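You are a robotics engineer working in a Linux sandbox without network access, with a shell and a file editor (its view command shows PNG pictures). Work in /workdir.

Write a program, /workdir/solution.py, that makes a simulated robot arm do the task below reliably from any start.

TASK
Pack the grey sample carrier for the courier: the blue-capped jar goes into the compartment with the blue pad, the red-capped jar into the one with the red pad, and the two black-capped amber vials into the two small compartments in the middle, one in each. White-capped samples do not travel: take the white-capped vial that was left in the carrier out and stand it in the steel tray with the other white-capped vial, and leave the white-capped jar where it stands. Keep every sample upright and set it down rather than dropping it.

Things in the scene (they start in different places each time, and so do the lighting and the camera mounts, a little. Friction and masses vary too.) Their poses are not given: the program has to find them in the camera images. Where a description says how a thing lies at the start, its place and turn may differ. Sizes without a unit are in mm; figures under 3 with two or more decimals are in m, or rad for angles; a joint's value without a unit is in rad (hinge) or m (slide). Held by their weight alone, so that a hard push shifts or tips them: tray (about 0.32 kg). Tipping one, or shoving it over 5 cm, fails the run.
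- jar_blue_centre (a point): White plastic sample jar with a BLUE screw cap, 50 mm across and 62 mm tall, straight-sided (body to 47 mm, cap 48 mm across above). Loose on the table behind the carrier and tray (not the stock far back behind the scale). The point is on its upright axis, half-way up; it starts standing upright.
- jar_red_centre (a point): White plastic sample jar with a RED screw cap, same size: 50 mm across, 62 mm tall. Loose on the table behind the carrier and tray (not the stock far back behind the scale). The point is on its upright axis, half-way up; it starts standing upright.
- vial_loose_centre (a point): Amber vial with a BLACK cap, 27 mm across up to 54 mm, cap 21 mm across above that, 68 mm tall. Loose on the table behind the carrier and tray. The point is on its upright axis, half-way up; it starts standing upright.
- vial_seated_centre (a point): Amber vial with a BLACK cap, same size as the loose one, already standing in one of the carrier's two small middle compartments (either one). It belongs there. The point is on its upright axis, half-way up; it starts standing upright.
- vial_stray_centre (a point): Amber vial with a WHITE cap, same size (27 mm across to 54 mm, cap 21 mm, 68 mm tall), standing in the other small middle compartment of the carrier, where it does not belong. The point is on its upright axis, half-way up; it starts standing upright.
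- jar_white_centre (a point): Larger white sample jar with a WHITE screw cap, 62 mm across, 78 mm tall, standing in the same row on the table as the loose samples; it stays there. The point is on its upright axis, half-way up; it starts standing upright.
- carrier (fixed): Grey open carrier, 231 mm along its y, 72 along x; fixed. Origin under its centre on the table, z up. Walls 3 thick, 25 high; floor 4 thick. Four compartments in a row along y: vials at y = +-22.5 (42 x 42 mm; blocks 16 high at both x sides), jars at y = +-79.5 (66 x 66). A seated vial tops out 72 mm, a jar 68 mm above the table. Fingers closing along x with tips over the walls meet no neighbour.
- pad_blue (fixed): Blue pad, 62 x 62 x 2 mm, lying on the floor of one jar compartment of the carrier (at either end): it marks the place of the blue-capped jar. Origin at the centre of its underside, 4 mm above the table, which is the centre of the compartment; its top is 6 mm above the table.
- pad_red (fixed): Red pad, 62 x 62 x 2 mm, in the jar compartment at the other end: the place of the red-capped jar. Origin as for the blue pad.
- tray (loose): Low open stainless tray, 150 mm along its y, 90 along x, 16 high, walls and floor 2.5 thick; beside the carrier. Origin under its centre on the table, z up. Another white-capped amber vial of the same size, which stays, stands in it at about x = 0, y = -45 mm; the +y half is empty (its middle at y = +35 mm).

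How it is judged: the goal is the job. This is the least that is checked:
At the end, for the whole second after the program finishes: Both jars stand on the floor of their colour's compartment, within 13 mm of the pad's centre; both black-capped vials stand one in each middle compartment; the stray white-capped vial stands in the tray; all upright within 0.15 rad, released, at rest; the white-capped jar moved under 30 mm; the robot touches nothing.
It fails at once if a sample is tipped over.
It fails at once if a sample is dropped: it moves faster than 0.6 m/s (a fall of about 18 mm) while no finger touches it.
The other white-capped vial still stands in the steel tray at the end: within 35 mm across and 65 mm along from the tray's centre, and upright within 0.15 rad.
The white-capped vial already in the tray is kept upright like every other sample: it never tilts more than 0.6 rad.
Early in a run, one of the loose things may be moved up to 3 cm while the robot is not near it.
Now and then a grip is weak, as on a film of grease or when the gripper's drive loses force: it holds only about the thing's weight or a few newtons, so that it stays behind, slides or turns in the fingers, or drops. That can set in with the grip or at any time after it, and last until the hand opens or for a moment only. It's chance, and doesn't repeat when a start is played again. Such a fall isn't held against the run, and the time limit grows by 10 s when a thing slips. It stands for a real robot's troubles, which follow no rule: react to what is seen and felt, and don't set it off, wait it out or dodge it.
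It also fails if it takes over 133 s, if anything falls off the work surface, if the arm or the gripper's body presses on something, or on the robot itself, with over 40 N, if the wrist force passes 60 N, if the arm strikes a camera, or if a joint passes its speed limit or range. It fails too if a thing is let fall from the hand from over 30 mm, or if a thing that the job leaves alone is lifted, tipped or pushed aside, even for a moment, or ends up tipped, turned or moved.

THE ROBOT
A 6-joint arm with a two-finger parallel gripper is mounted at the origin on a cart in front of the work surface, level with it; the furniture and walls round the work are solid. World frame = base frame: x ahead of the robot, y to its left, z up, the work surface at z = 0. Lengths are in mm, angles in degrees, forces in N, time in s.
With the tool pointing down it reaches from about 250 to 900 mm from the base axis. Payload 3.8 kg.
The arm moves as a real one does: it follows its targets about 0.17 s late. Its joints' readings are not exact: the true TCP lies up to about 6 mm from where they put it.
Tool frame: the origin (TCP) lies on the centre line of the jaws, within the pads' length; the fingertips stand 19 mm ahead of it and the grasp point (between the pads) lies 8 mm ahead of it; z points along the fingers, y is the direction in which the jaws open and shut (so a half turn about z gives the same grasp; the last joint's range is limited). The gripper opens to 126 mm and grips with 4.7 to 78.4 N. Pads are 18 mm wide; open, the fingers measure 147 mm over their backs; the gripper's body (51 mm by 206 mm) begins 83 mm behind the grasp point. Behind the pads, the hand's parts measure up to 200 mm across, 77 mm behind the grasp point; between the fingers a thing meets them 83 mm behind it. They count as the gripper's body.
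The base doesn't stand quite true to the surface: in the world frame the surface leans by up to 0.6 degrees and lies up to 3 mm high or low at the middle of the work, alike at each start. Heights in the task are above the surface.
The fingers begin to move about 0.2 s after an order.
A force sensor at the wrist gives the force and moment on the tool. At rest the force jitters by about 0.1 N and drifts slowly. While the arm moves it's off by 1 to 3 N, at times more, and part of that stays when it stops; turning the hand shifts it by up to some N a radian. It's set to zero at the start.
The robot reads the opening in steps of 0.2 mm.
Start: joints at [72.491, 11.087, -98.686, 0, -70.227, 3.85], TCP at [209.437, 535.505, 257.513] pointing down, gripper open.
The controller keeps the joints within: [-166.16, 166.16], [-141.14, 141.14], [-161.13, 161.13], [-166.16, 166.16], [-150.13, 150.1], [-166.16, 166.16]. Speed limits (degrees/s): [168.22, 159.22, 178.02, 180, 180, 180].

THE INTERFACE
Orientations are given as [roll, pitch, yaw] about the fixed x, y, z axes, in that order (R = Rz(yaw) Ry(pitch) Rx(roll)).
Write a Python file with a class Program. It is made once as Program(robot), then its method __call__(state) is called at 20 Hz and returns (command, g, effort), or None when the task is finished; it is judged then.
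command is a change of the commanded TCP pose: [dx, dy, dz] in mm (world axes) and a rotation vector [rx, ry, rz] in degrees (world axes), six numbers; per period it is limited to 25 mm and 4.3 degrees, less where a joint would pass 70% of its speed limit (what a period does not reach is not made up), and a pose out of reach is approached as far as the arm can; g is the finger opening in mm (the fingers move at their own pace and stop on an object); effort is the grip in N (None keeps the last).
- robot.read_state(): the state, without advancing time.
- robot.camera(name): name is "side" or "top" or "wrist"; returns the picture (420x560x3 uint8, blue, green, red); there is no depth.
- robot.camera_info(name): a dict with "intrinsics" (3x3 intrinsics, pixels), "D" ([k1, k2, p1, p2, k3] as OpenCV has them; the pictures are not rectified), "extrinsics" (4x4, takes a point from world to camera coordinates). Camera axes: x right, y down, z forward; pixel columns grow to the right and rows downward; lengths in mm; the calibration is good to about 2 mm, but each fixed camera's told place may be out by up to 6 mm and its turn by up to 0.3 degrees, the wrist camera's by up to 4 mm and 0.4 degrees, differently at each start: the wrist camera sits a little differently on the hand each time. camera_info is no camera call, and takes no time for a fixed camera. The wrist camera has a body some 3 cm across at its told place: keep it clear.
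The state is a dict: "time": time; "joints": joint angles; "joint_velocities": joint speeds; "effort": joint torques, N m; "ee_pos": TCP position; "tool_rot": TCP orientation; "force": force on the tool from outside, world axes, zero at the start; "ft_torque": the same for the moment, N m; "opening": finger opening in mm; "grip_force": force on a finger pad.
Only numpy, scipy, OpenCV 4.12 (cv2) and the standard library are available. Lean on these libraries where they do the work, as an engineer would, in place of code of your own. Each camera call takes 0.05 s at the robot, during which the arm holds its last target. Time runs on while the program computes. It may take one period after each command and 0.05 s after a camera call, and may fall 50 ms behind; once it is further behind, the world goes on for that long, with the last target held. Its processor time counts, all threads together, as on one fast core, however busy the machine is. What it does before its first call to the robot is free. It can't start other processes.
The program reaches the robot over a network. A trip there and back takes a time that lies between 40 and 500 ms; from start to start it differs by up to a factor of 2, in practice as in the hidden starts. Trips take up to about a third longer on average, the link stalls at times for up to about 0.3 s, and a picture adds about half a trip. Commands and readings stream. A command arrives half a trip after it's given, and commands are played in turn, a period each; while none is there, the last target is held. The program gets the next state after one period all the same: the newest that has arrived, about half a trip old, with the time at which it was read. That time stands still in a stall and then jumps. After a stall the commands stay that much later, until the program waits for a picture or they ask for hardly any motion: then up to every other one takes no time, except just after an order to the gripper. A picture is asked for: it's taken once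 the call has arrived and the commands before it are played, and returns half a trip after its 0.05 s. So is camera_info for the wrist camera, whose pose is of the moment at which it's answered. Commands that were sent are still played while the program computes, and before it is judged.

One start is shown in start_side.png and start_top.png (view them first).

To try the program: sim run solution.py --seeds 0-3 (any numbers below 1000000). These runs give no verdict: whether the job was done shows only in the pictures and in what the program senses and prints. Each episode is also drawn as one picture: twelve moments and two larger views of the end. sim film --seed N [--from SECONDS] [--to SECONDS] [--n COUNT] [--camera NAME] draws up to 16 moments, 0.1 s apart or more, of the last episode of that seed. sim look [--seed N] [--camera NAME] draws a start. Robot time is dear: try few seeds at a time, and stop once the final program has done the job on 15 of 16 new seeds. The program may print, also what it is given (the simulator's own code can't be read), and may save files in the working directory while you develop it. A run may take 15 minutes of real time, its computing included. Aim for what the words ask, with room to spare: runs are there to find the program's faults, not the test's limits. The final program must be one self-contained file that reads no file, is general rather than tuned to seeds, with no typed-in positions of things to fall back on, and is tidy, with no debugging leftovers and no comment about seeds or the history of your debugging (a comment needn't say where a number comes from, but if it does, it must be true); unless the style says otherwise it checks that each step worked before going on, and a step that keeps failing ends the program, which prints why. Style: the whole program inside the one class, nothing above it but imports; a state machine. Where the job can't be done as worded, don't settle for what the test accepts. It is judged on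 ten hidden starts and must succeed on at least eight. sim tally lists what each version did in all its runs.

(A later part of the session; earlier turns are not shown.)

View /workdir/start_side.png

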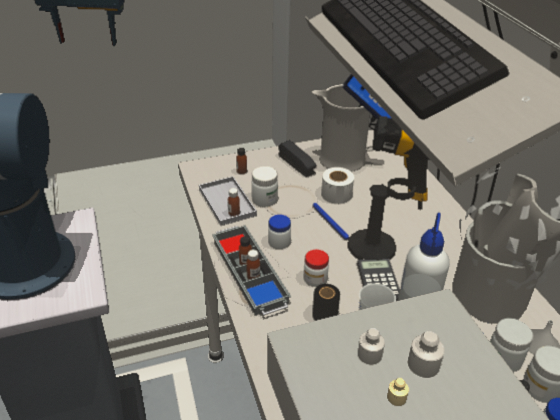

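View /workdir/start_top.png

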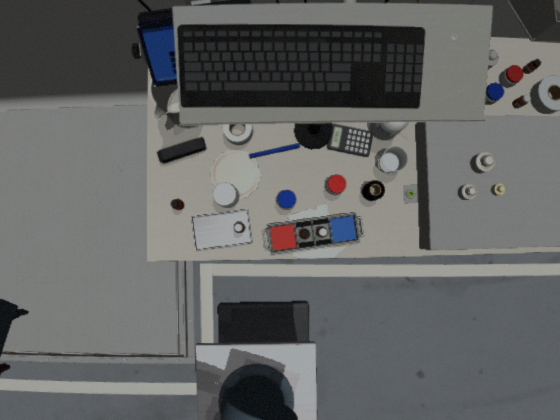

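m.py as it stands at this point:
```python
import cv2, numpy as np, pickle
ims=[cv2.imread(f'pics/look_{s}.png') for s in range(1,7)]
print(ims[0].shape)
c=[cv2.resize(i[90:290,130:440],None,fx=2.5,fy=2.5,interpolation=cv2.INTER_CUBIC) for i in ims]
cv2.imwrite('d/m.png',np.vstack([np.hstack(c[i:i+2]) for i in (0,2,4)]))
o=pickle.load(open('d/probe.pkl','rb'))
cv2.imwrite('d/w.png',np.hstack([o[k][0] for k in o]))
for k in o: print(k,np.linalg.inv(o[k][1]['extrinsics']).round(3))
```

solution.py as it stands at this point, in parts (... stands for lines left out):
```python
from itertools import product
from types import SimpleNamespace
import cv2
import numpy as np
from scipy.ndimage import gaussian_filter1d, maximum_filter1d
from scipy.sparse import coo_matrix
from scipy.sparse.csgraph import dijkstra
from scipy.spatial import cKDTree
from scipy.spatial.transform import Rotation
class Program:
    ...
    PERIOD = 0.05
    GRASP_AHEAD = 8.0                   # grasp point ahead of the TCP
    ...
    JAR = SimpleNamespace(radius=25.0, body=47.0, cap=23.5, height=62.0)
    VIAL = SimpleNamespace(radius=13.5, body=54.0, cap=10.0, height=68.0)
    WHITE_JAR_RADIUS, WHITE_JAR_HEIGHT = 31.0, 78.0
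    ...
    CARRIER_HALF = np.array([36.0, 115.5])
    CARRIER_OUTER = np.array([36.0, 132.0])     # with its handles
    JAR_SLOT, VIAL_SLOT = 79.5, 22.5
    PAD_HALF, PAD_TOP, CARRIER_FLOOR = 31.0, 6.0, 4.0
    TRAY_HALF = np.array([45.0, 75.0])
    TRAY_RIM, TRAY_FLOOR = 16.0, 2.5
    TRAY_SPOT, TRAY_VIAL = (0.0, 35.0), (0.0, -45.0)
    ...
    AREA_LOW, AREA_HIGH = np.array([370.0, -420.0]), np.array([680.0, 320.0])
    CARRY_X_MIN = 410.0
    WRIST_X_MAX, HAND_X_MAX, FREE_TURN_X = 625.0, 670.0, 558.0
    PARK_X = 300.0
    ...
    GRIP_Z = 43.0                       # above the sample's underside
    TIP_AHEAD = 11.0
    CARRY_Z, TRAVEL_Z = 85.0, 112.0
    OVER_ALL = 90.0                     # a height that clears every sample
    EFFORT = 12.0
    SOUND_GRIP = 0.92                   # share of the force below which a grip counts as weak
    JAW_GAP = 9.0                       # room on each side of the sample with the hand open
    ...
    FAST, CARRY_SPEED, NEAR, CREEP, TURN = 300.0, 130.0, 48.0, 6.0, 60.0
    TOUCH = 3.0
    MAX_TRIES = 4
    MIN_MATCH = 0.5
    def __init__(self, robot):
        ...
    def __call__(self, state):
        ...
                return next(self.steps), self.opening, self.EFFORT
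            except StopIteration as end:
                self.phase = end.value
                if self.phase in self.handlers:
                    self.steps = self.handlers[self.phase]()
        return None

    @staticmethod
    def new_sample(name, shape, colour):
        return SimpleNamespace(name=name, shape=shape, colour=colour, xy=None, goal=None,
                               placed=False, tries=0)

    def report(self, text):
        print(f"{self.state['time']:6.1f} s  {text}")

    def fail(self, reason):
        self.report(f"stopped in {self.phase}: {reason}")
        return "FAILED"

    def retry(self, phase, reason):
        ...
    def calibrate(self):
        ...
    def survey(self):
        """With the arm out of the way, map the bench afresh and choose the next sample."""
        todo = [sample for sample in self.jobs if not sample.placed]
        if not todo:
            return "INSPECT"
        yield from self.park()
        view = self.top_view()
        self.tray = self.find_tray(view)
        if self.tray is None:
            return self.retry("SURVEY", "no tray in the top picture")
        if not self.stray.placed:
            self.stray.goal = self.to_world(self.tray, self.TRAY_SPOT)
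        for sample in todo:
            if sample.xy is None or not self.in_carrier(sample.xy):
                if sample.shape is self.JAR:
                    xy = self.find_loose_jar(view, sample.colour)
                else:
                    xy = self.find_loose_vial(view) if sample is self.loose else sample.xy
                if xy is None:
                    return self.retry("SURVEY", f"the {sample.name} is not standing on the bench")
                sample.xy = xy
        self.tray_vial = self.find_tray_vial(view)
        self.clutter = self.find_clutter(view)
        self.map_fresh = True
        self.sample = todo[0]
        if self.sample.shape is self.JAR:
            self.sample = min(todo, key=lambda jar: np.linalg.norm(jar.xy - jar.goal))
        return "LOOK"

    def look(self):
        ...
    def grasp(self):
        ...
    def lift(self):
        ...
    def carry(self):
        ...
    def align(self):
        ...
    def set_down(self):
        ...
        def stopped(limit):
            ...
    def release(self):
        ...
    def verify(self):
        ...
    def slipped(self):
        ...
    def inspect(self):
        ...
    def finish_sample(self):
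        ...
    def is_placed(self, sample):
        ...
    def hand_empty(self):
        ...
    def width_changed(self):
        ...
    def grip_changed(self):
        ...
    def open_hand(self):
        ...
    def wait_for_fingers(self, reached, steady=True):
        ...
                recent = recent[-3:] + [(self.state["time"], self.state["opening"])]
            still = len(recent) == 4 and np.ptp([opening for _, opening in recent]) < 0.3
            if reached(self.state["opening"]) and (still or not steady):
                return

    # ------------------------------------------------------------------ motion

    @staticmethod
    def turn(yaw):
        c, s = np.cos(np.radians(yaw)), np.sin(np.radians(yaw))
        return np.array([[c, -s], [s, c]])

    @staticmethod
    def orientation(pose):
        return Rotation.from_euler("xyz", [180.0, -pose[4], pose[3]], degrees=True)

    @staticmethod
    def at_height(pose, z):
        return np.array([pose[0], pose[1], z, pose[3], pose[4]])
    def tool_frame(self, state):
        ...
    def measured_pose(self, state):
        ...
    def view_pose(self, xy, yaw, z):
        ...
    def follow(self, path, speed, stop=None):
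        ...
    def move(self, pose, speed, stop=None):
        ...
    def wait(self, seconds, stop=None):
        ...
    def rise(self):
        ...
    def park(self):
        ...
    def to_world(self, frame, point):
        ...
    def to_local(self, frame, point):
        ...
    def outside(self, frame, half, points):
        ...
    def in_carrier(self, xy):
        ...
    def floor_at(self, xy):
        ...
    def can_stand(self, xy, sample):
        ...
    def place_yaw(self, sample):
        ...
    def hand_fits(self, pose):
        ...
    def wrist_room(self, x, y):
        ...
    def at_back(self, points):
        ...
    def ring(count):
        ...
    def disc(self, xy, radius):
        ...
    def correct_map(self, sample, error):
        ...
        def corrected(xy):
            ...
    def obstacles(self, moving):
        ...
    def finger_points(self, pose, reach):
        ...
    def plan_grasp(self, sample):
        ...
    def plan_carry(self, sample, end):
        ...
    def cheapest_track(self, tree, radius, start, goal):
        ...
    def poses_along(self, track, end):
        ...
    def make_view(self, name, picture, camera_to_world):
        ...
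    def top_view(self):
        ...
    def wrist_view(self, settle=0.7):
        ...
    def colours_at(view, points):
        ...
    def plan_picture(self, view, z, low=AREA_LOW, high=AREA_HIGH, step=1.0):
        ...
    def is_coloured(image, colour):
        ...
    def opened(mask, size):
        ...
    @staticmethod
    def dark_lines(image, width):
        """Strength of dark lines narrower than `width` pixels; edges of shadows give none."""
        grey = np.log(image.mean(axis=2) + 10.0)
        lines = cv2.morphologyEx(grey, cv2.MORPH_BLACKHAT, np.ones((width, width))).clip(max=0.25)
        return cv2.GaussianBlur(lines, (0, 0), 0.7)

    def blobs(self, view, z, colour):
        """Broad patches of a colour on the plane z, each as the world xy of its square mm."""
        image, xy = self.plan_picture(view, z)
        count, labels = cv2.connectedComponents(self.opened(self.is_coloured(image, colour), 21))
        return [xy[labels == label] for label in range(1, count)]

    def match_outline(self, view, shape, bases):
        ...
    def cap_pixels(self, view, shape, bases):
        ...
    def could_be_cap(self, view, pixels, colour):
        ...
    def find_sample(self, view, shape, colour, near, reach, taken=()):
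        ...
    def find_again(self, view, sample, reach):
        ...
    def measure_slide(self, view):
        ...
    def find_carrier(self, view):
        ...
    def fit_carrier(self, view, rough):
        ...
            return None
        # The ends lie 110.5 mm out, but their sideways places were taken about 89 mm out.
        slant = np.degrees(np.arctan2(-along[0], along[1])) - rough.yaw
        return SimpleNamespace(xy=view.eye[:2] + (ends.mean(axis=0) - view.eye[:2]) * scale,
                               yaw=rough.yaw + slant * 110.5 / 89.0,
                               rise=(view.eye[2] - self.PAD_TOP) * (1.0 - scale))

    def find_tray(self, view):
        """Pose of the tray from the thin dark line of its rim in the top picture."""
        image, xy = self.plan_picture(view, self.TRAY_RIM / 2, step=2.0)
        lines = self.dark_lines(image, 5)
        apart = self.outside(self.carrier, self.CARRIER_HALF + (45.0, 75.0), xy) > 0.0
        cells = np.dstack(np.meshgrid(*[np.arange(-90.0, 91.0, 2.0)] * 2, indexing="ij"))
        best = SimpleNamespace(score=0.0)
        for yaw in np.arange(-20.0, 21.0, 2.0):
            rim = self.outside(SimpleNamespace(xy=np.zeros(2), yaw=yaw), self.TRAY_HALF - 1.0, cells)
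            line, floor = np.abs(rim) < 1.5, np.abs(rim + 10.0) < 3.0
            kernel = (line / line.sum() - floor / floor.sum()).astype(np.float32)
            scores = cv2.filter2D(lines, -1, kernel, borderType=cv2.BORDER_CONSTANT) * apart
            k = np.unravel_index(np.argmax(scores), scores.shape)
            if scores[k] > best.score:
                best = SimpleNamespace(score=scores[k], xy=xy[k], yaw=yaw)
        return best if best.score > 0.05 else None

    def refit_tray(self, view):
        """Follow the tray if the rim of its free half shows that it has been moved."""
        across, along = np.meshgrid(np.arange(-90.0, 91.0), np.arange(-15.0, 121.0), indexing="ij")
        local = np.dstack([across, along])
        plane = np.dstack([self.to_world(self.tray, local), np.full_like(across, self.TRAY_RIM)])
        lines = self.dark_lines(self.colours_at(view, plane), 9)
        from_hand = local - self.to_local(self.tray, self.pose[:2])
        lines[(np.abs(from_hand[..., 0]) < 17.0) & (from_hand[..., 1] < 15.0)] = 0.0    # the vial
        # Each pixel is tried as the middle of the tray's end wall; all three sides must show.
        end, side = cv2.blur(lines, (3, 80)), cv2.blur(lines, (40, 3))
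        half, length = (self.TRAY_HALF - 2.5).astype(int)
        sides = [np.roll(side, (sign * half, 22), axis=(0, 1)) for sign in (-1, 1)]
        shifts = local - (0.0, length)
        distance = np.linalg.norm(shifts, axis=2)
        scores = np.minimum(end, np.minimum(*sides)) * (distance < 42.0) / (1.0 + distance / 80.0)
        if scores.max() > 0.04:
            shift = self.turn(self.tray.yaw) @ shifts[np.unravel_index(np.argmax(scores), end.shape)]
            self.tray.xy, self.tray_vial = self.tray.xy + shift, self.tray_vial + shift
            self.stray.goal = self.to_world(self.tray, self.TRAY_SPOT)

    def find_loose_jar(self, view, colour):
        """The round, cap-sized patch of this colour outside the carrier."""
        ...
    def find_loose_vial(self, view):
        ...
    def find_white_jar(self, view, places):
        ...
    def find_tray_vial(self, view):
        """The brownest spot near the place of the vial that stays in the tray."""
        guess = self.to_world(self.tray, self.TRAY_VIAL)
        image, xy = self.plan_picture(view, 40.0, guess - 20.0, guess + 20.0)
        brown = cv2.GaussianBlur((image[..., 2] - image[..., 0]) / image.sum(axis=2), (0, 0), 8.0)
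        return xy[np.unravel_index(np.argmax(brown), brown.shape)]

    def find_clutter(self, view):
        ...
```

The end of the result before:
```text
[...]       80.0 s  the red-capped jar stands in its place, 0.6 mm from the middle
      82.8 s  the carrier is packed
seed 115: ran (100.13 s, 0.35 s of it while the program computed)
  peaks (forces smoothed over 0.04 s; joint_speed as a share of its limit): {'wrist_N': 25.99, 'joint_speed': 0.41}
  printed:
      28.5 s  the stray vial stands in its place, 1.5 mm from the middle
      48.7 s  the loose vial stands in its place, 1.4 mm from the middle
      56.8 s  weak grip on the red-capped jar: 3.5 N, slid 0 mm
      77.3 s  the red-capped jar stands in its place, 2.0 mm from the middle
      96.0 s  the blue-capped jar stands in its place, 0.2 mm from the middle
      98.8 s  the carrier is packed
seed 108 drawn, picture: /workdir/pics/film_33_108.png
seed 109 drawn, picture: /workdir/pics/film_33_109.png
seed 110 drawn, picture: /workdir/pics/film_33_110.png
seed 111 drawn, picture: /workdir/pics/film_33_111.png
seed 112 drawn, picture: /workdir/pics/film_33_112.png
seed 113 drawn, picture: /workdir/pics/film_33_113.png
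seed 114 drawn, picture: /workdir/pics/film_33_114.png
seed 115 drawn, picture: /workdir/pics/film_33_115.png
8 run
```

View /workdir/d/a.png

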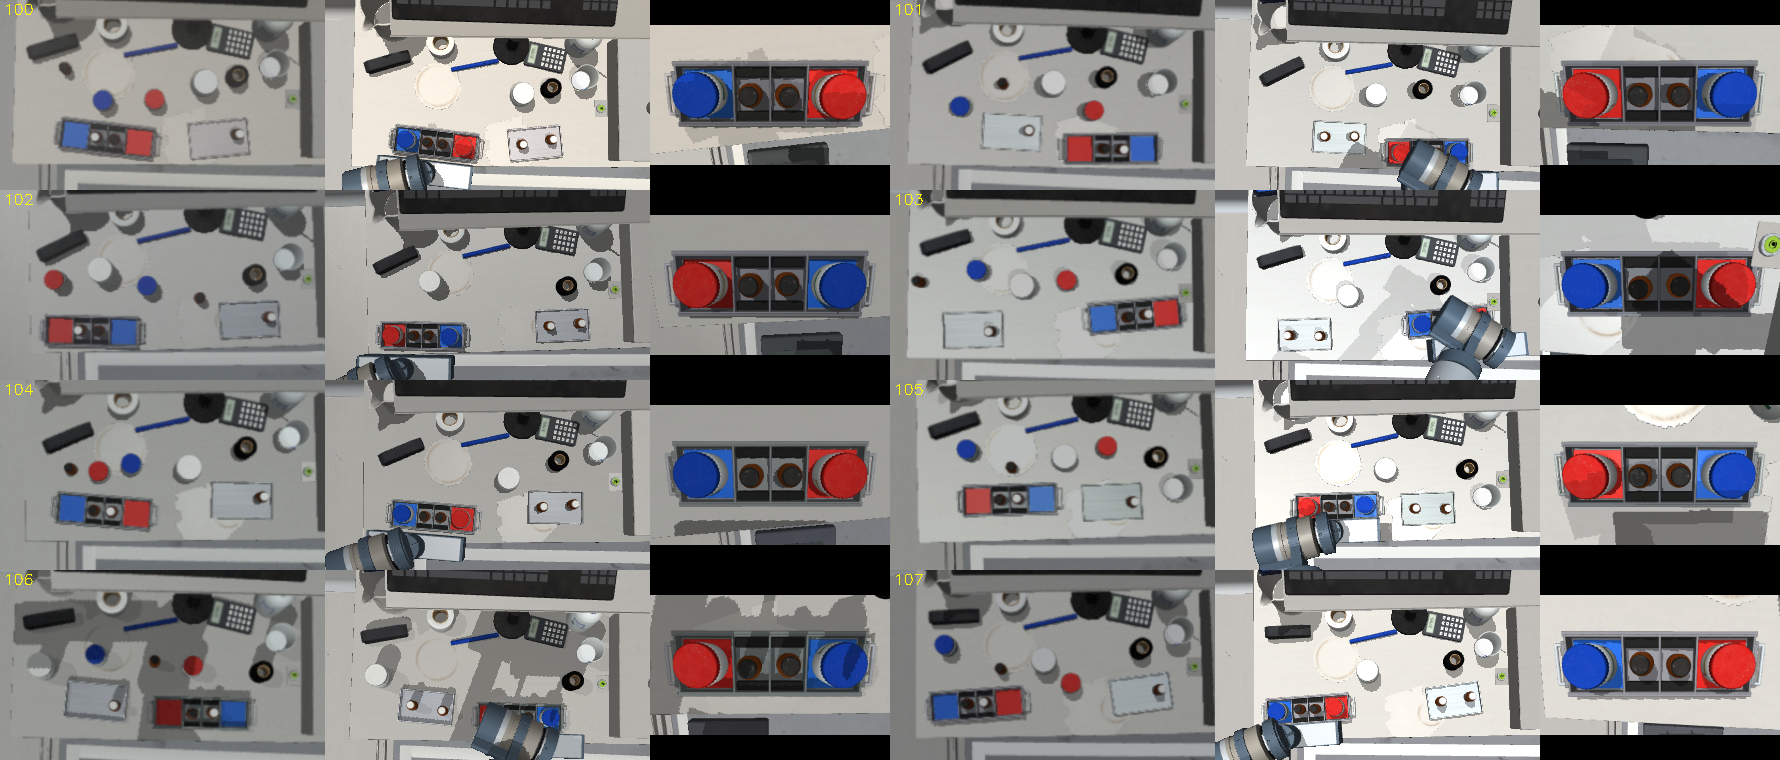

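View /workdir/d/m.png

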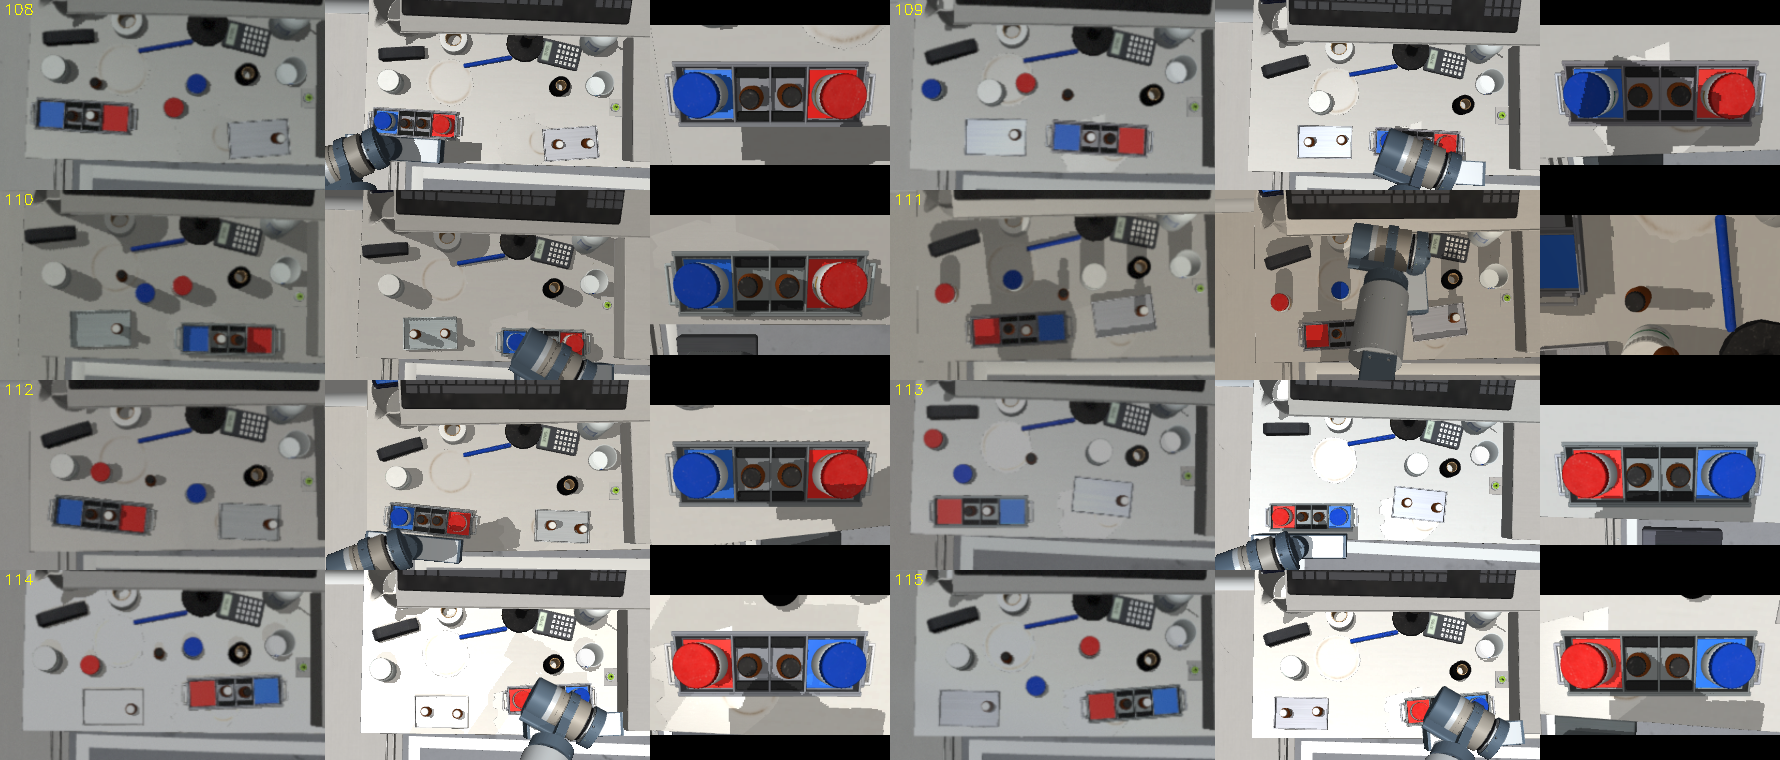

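```bash
cd /workdir; cat > probe.py <<'E'
exec(open('/workdir/solution.py').read())
import pickle
Base=Program
class Program(Base):
    def look(s):
        pickle.dump((s.tv,s.carrier,s.tray,s.clutter,s.tray_vial,[(m.xy,m.goal) for m in s.jobs+[s.seated]]),open('/workdir/d/p111.pkl','wb'))
        print(s.tray,s.carrier); yield np.zeros(6); return 'DONE'
    def top_view(s):
        s.tv=super().top_view(); return s.tv
E
(cat solution.py; tail -n +2 probe.py) > dev.py; sim run dev.py --seeds 111; python3 - <<'E'
import pickle,cv2,numpy as np
from solution import Program as P
v,c,t,cl,tv,S=pickle.load(open('d/p111.pkl','rb')); p=P(None); p.carrier=c;p.tray=t;p.clutter=cl;p.tray_vial=tv
for m,(a,b) in zip(p.jobs+[p.seated],S): m.xy,m.goal=a,b
p.hand_eye=np.eye(4); p.hand_eye[:3,3]=76,-5,-160
im=p.plan_picture(v,45.)[0].astype('u1').copy(); px=lambda q:tuple((q-p.AREA_LOW)[::-1].round().astype(int))
for q in cl: cv2.circle(im,px(q),0,(0,255,255))
cv2.polylines(im,[np.array([px(q) for q in p.to_world(p.tray,np.array([[1,1],[1,-1],[-1,-1],[-1,1]])*p.TRAY_HALF)])],True,(255,0,255))
m=p.stray; p.pose=p.at_height(p.plan_grasp(m),85)
for q in p.plan_carry(m,np.array([*m.goal,85,p.place_yaw(m),0])): cv2.circle(im,px(q[:2]),2,(255,255,255),-1)
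for m in p.jobs: cv2.circle(im,px(m.xy),int(m.shape.radius),(0,255,0))
l=p.dark_lines(p.plan_picture(v,8.,step=2.)[0],5)
cv2.imwrite('d/m.png',cv2.resize(np.vstack([im[::-1,::-1],cv2.cvtColor(cv2.resize((l*1000).astype('u1'),im.shape[1::-1]),8)[::-1,::-1]]),None,fx=1.6,fy=1.6))
E
```

View /workdir/d/m.png

```text
seed 111: ran (9.33 s, 0.07 s of it while the program computed)
  peaks (forces smoothed over 0.04 s; joint_speed as a share of its limit): {'wrist_N': 1.4, 'joint_speed': 0.34}
  printed:
    namespace(score=np.float32(0.057206847), xy=array([ 626., -178.]), yaw=np.float64(-8.0)) namespace(xy=array([453.27085379,  32.19772128]), yaw=np.float64(2.4072675551598177), rise=np.float64(-0.33939771002676505))
seed 111 drawn, picture: /workdir/pics/film_34_111.png
1 run
```

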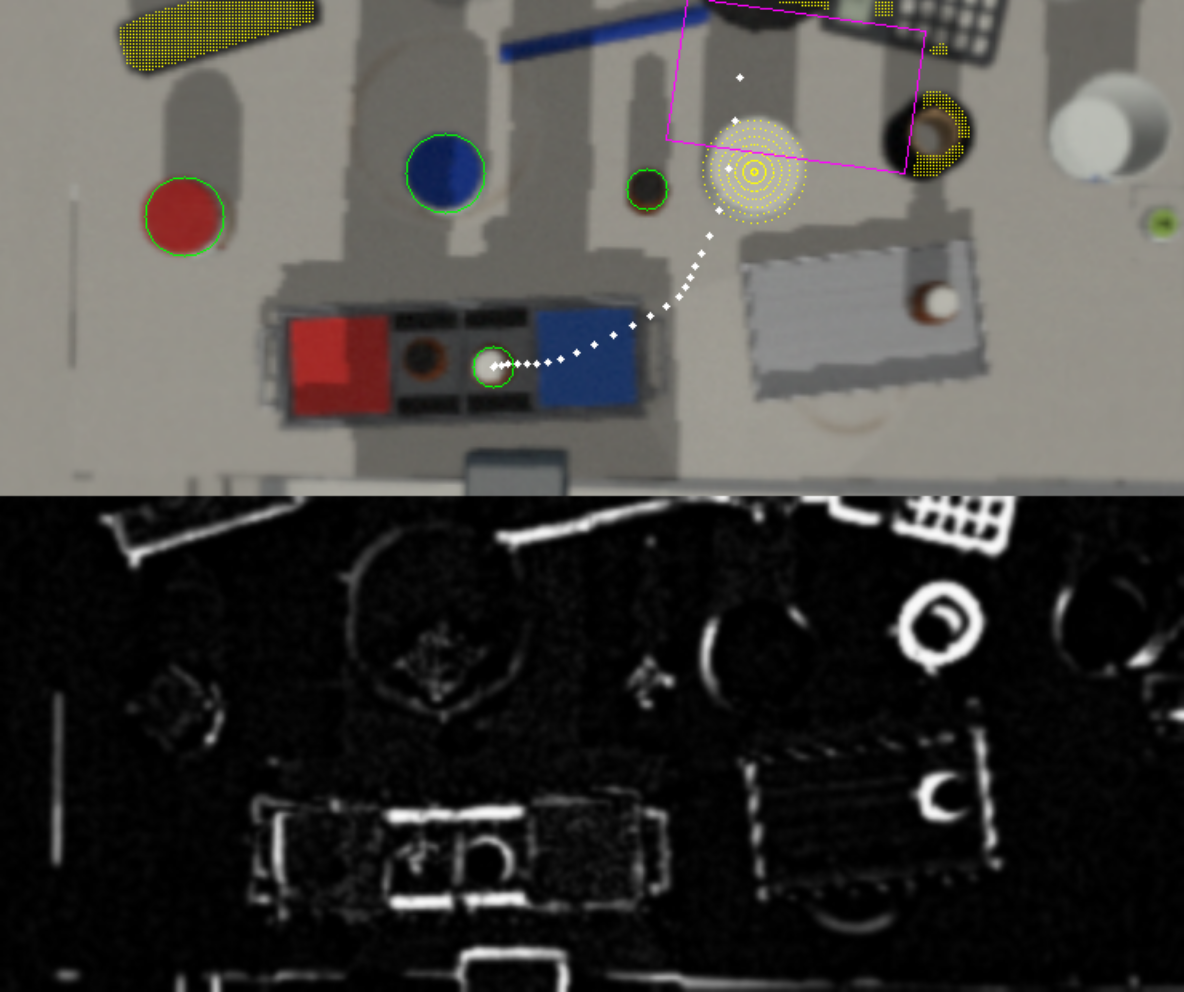

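```bash
cd /workdir; python3 - <<'E'
s=open('solution.py').read()
def R(a,b):
    global s
    assert s.count(a)==1,a
    s=s.replace(a,b)
def B(a,b,new):
    global s
    i=s.index(a); j=s.index(b,i); s=s[:i]+new+s[j:]
B("    def find_tray(self","    def refit_tray(",'''    def find_tray(self, view):
        """Pose of the tray beside the carrier, from the dark line of its rim and its amber vial."""
        image, xy = self.plan_picture(view, self.TRAY_RIM / 2, step=2.0)
        lines = np.sqrt(np.clip(self.dark_lines(image, 5) - 0.015, 0.0, None))
        amber = cv2.dilate(self.amber_spots(image, 2.0), np.ones((19, 19))) > 0.04
        possible = (np.roll(amber, round(-self.TRAY_VIAL[1] / 2.0), axis=1)
                    & (self.outside(self.carrier, self.CARRIER_HALF + (45.0, 75.0), xy) > 0.0)
                    & (np.abs(xy[..., 0] - self.carrier.xy[0]) < 110.0))
        cells = np.dstack(np.meshgrid(*[np.arange(-90.0, 91.0, 2.0)] * 2, indexing="ij"))
        best = SimpleNamespace(score=0.0)
        for yaw in np.arange(-20.0, 21.0, 2.0):
            rim = self.outside(SimpleNamespace(xy=np.zeros(2), yaw=yaw), self.TRAY_HALF - 1.0, cells)
            line, floor = np.abs(rim) < 1.5, (rim < -6.0) & (cells[..., 1] > -15.0)
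            kernel = (line / line.sum() - floor / floor.sum()).astype(np.float32)
            scores = cv2.filter2D(lines, -1, kernel, borderType=cv2.BORDER_CONSTANT) * possible
            k = np.unravel_index(np.argmax(scores), scores.shape)
            if scores[k] > best.score:
                best = SimpleNamespace(score=scores[k], xy=xy[k], yaw=yaw)
        return best if best.score > 0.08 else None

''')
R('''    def blobs(self''','''    @staticmethod
    def amber_spots(image, step):
        """How much browner than the bench each vial-sized spot of a plan picture is."""
        brown = (image[..., 2] - image[..., 0]) / (image.sum(axis=2) + 10.0)
        return cv2.GaussianBlur(brown - np.median(brown), (0, 0), 6.0 / step)

    def blobs(self''')
R('''        image, xy = self.plan_picture(view, 40.0, guess - 20.0, guess + 20.0)
        brown = cv2.GaussianBlur((image[..., 2] - image[..., 0]) / image.sum(axis=2), (0, 0), 8.0)
''','''        image, xy = self.plan_picture(view, 40.0, guess - 20.0, guess + 20.0)
        brown = cv2.GaussianBlur(self.amber_spots(image, 1.0), (0, 0), 5.0)
''')
R('''            self.stray.goal = self.to_world(self.tray, self.TRAY_SPOT)
        for sample in todo:''','''            self.stray.goal = self.to_world(self.tray, self.TRAY_SPOT)
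            over_tray = np.array([*self.stray.goal, self.CARRY_Z, self.place_yaw(self.stray), 0.0])
            if not self.hand_fits(over_tray):
                return self.retry("SURVEY", "the hand has no room over the tray")
        for sample in todo:''')
open('solution.py','w').write(s)
E
mkdir -p looks; for s in $(seq 200 247); do f=$(sim look --seed $s --camera top | awk '{print $NF}'); cp $f looks/$s.png; done; for s in $(seq 1 18); do cp pics/look_$s.png looks/$s.png; done
cat > t6.py <<'E'
import cv2,numpy as np,pickle,glob,sys
from types import SimpleNamespace as N
from solution import Program as P
o=pickle.load(open('d/probe.pkl','rb')); out=[]; p=P(None); p.lens={'top':o['top'][1]}
views=[('111',pickle.load(open('d/p111.pkl','rb'))[0])]+[(f[6:-4],p.make_view('top',cv2.imread(f),np.linalg.inv(o['top'][1]['extrinsics']))) for f in sorted(glob.glob('looks/2??.png')+glob.glob('looks/?.png')+glob.glob('looks/??.png'),key=lambda f:-len(f))]
res=[]
for s,v in views:
    p=P(None)
    p.carrier=p.find_carrier(v); p.tray=p.find_tray(v)
    if p.tray is None: print(s,'NO TRAY'); continue
    p.blue.xy=p.find_loose_jar(v,'blue');p.red.xy=p.find_loose_jar(v,'red');p.loose.xy=p.find_loose_vial(v);p.stray.xy=p.carrier.xy
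    if any(m.xy is None for m in p.jobs): print(s,'missing',[m.xy for m in p.jobs]); continue
    c=p.find_clutter(v); tv=p.find_tray_vial(v)
    I,xy=p.plan_picture(v,8.,step=2.); am=p.amber_spots(I,2.)[np.linalg.norm(xy-tv,axis=2)<15].max()
    res.append((p.tray.score,am,p.tray.xy[0]-p.carrier.xy[0],p.tray.xy[0],*p.to_local(p.tray,tv)))
    im=p.plan_picture(v,45.)[0].astype('u1').copy()
    px=lambda q:tuple((q-p.AREA_LOW)[::-1].round().astype(int))
    for q in c: cv2.circle(im,px(q),1,(0,255,255))
    for m in p.jobs[1:]: cv2.circle(im,px(m.xy),int(m.shape.radius+3),(0,255,0),2)
    cv2.polylines(im,[np.array([px(q) for q in p.to_world(p.tray,np.array([[1,1],[1,-1],[-1,-1],[-1,1]])*p.TRAY_HALF)])],True,(255,0,255),2)
    im=cv2.resize(im[::-1,::-1],None,fx=.5,fy=.5,interpolation=cv2.INTER_AREA); cv2.putText(im,s,(3,14),0,.5,(0,255,255),1); out.append(im)
res=np.array(res); print(res.min(0).round(3),np.median(res,0).round(3),res.max(0).round(3),res[0].round(3))
out=out[:50]
while len(out)%5: out.append(out[0]*0)
cv2.imwrite('d/m.png',np.vstack([np.hstack(out[i:i+5]) for i in range(0,len(out),5)]))
# later surveys of recorded runs
for f in glob.glob('d/run_*.pkl'):
    L,V,F=pickle.load(open(f,'rb')); T=[N(image=v['image'].astype('f4'),eye=v['eye'],matrix=v['matrix']) for v in V if v['name']=='top'][1:]
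    p=P(None); p.carrier=p.find_carrier(T[0]); r=[p.find_tray(v) for v in T]
    print(f,np.ptp([t.xy for t in r],axis=0),round(min(t.score for t in r),2))
E
python3 t6.py
```

View /workdir/d/m.png

```text
245 NO TRAY
209 NO TRAY
219 missing [array([ 467.61686748, -216.35334492]), array([ 586.70198675, -146.        ]), None, array([646.46071189, 234.97179315])]
15 NO TRAY
13 NO TRAY
3 NO TRAY
[ 8.3000e-02  1.0000e-03 -4.6244e+01  4.2200e+02 -2.0000e+01 -6.7450e+01] [ 2.6600e-01  7.7000e-02  3.4248e+01  4.8200e+02  3.2770e+00 -4.0000e+01] [ 4.22000e-01  4.64000e-01  1.07312e+02  5.90000e+02  2.32740e+01
 -2.23580e+01] [ 1.3400e-01  9.2000e-02  2.4905e+01  4.7800e+02  6.9590e+00 -2.6627e+01]
d/run_6837.pkl [2. 0.] 0.26
d/run_4c76.pkl [0. 0.] 0.29
d/run_020d.pkl [0. 0.] 0.23
d/run_5ef6.pkl [0. 0.] 0.27
d/run_890f.pkl [2. 0.] 0.28
d/run_9cca.pkl [0. 0.] 0.21
d/run_d3ea.pkl [0. 2.] 0.2
d/run_2b4c.pkl [100. 382.] 0.12
d/run_d262.pkl [0. 0.] 0.27
d/run_80d6.pkl [ 0. 10.] 0.1
d/run_73e6.pkl [0. 0.] 0.28
d/run_594e.pkl [0. 0.] 0.29
Traceback (most recent call last):
  File "/workdir/t6.py", line 30, in <module>
    print(f,np.ptp([t.xy for t in r],axis=0),round(min(t.score for t in r),2))
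                    ^^^^
AttributeError: 'NoneType' object has no attribute 'xy'
```

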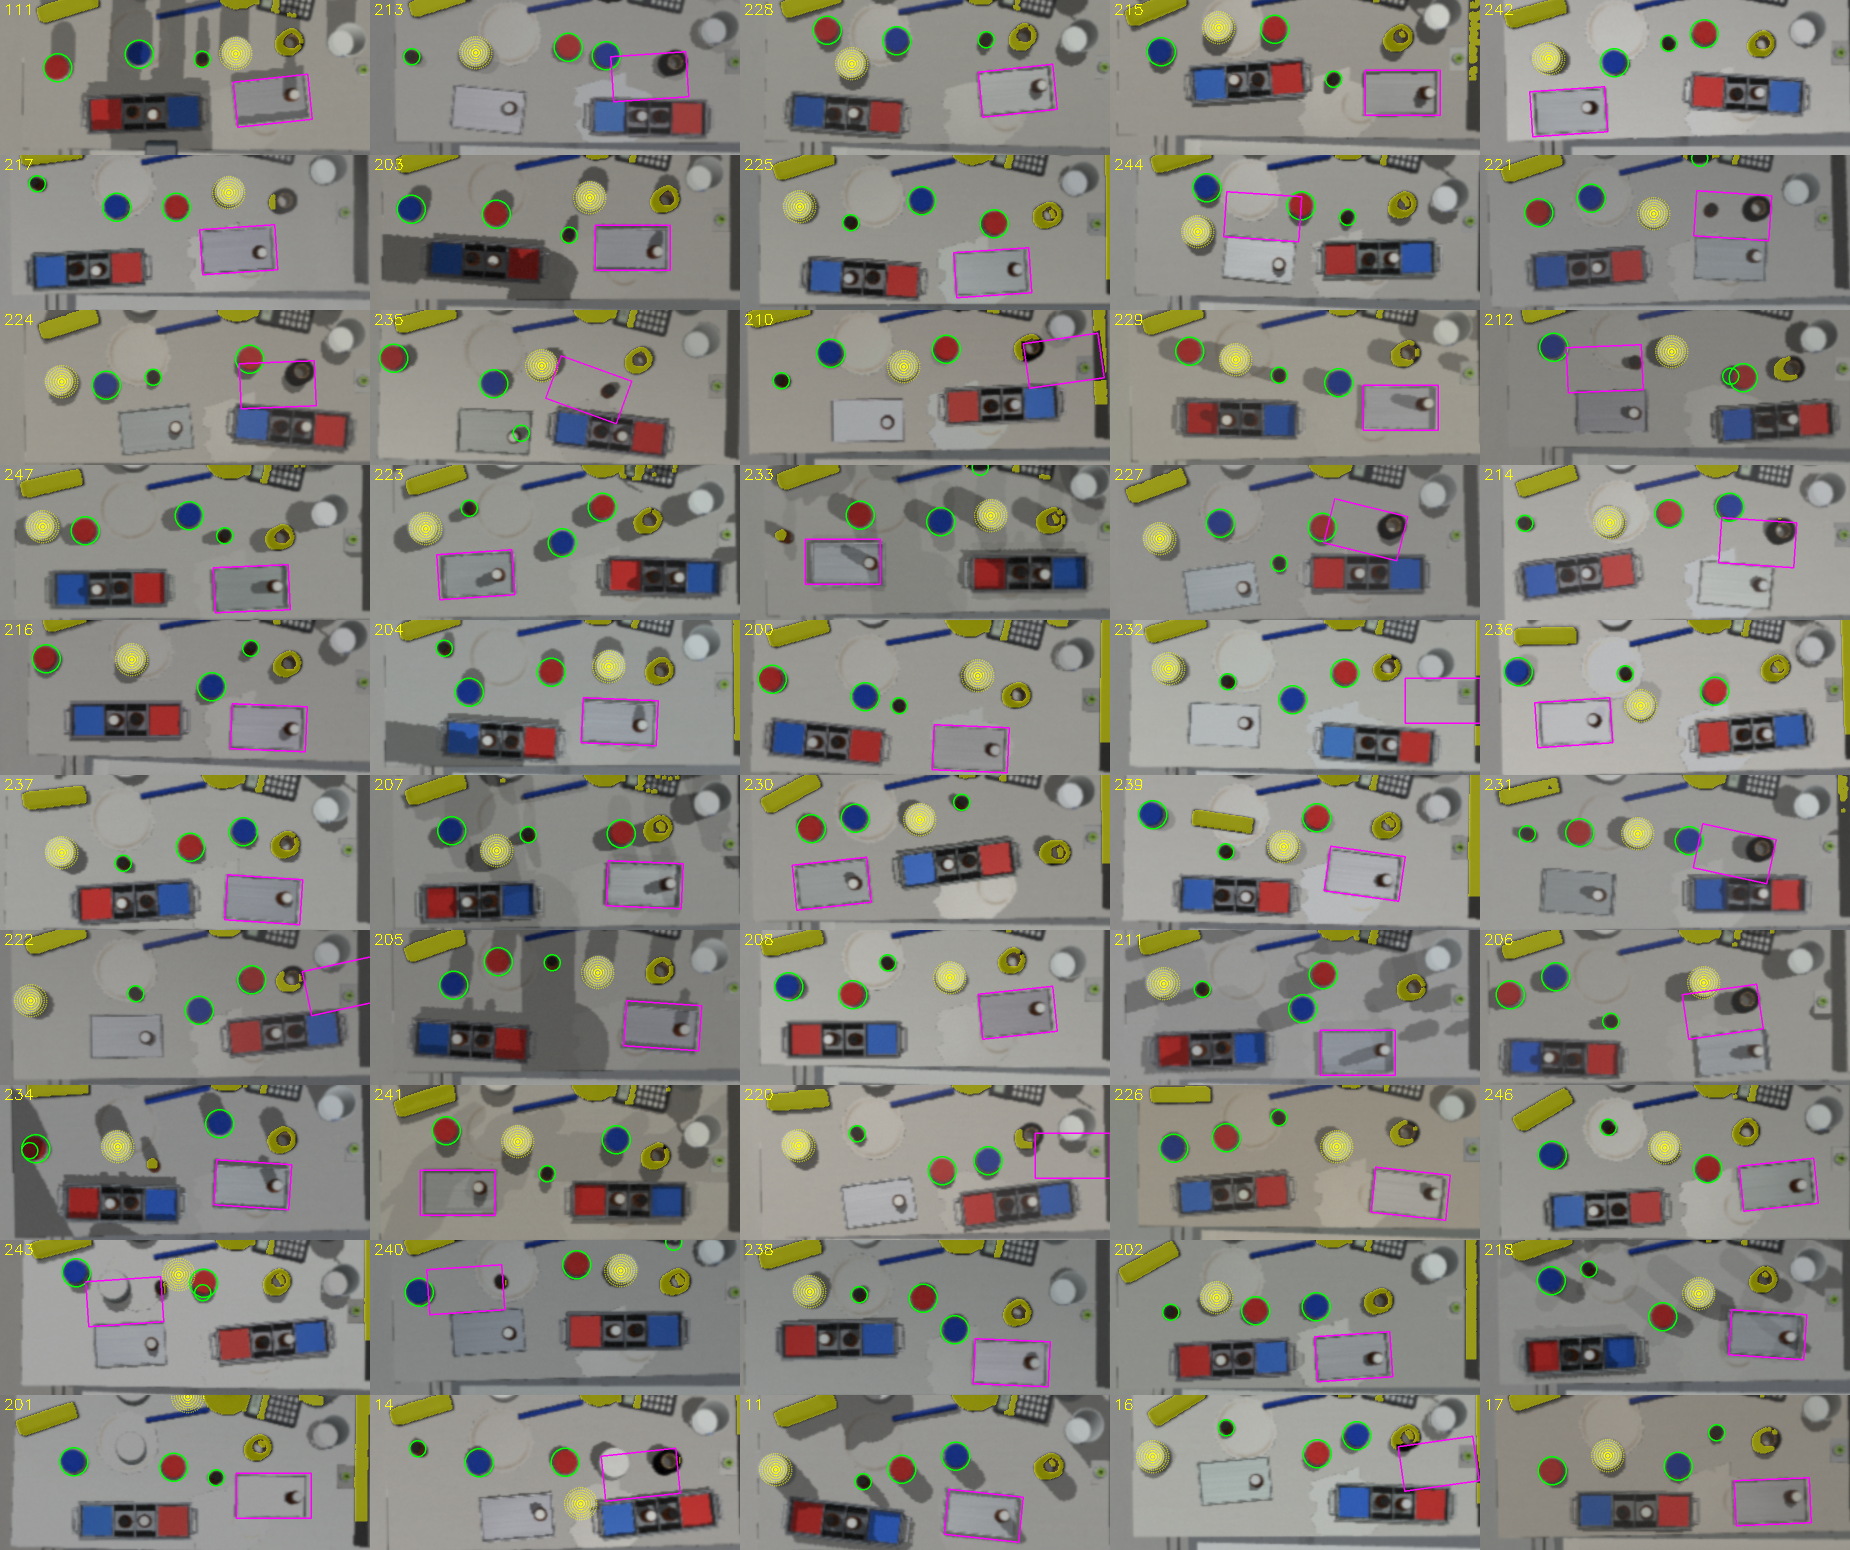

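```bash
cd /workdir; python3 - <<'E'
s=open('solution.py').read()
def R(a,b):
    global s
    assert s.count(a)==1,a
    s=s.replace(a,b)
def B(a,b,new):
    global s
    i=s.index(a); j=s.index(b,i); s=s[:i]+new+s[j:]
B("        amber = cv2.dilate(","        cells = np.dstack(np.meshgrid(*[np.arange(-90.0",'''        offset = np.abs(xy - self.carrier.xy)
        beside = (offset[..., 0] < 110.0) & (offset[..., 1] > self.CARRIER_HALF[1] + self.TRAY_HALF[1])
''')
R("* possible","* beside")
R("from the dark line of its rim and its amber vial.","from its dark rim round a half-empty floor.")
B("    @staticmethod\n    def amber_spots","    def blobs(self","")
R("cv2.GaussianBlur(self.amber_spots(image, 1.0), (0, 0), 5.0)","cv2.GaussianBlur((image[..., 2] - image[..., 0]) / image.sum(axis=2), (0, 0), 8.0)")
open('solution.py','w').write(s)
E
python3 t6.py; python3 -c "
import cv2,numpy as np
c=[cv2.resize(cv2.imread(f'looks/{s}.png')[110:280,130:440],None,fx=2.6,fy=2.6,interpolation=cv2.INTER_CUBIC) for s in (233,234,219,201)]
cv2.imwrite('d/s.png',np.vstack([np.hstack(c[i:i+2]) for i in (0,2)]))"
```

View /workdir/d/m.png

View /workdir/d/s.png

```text
Traceback (most recent call last):
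  File "/workdir/t6.py", line 14, in <module>
    I,xy=p.plan_picture(v,8.,step=2.); am=p.amber_spots(I,2.)[np.linalg.norm(xy-tv,axis=2)<15].max()
                                          ^^^^^^^^^^^^^
AttributeError: 'Program' object has no attribute 'amber_spots'
```

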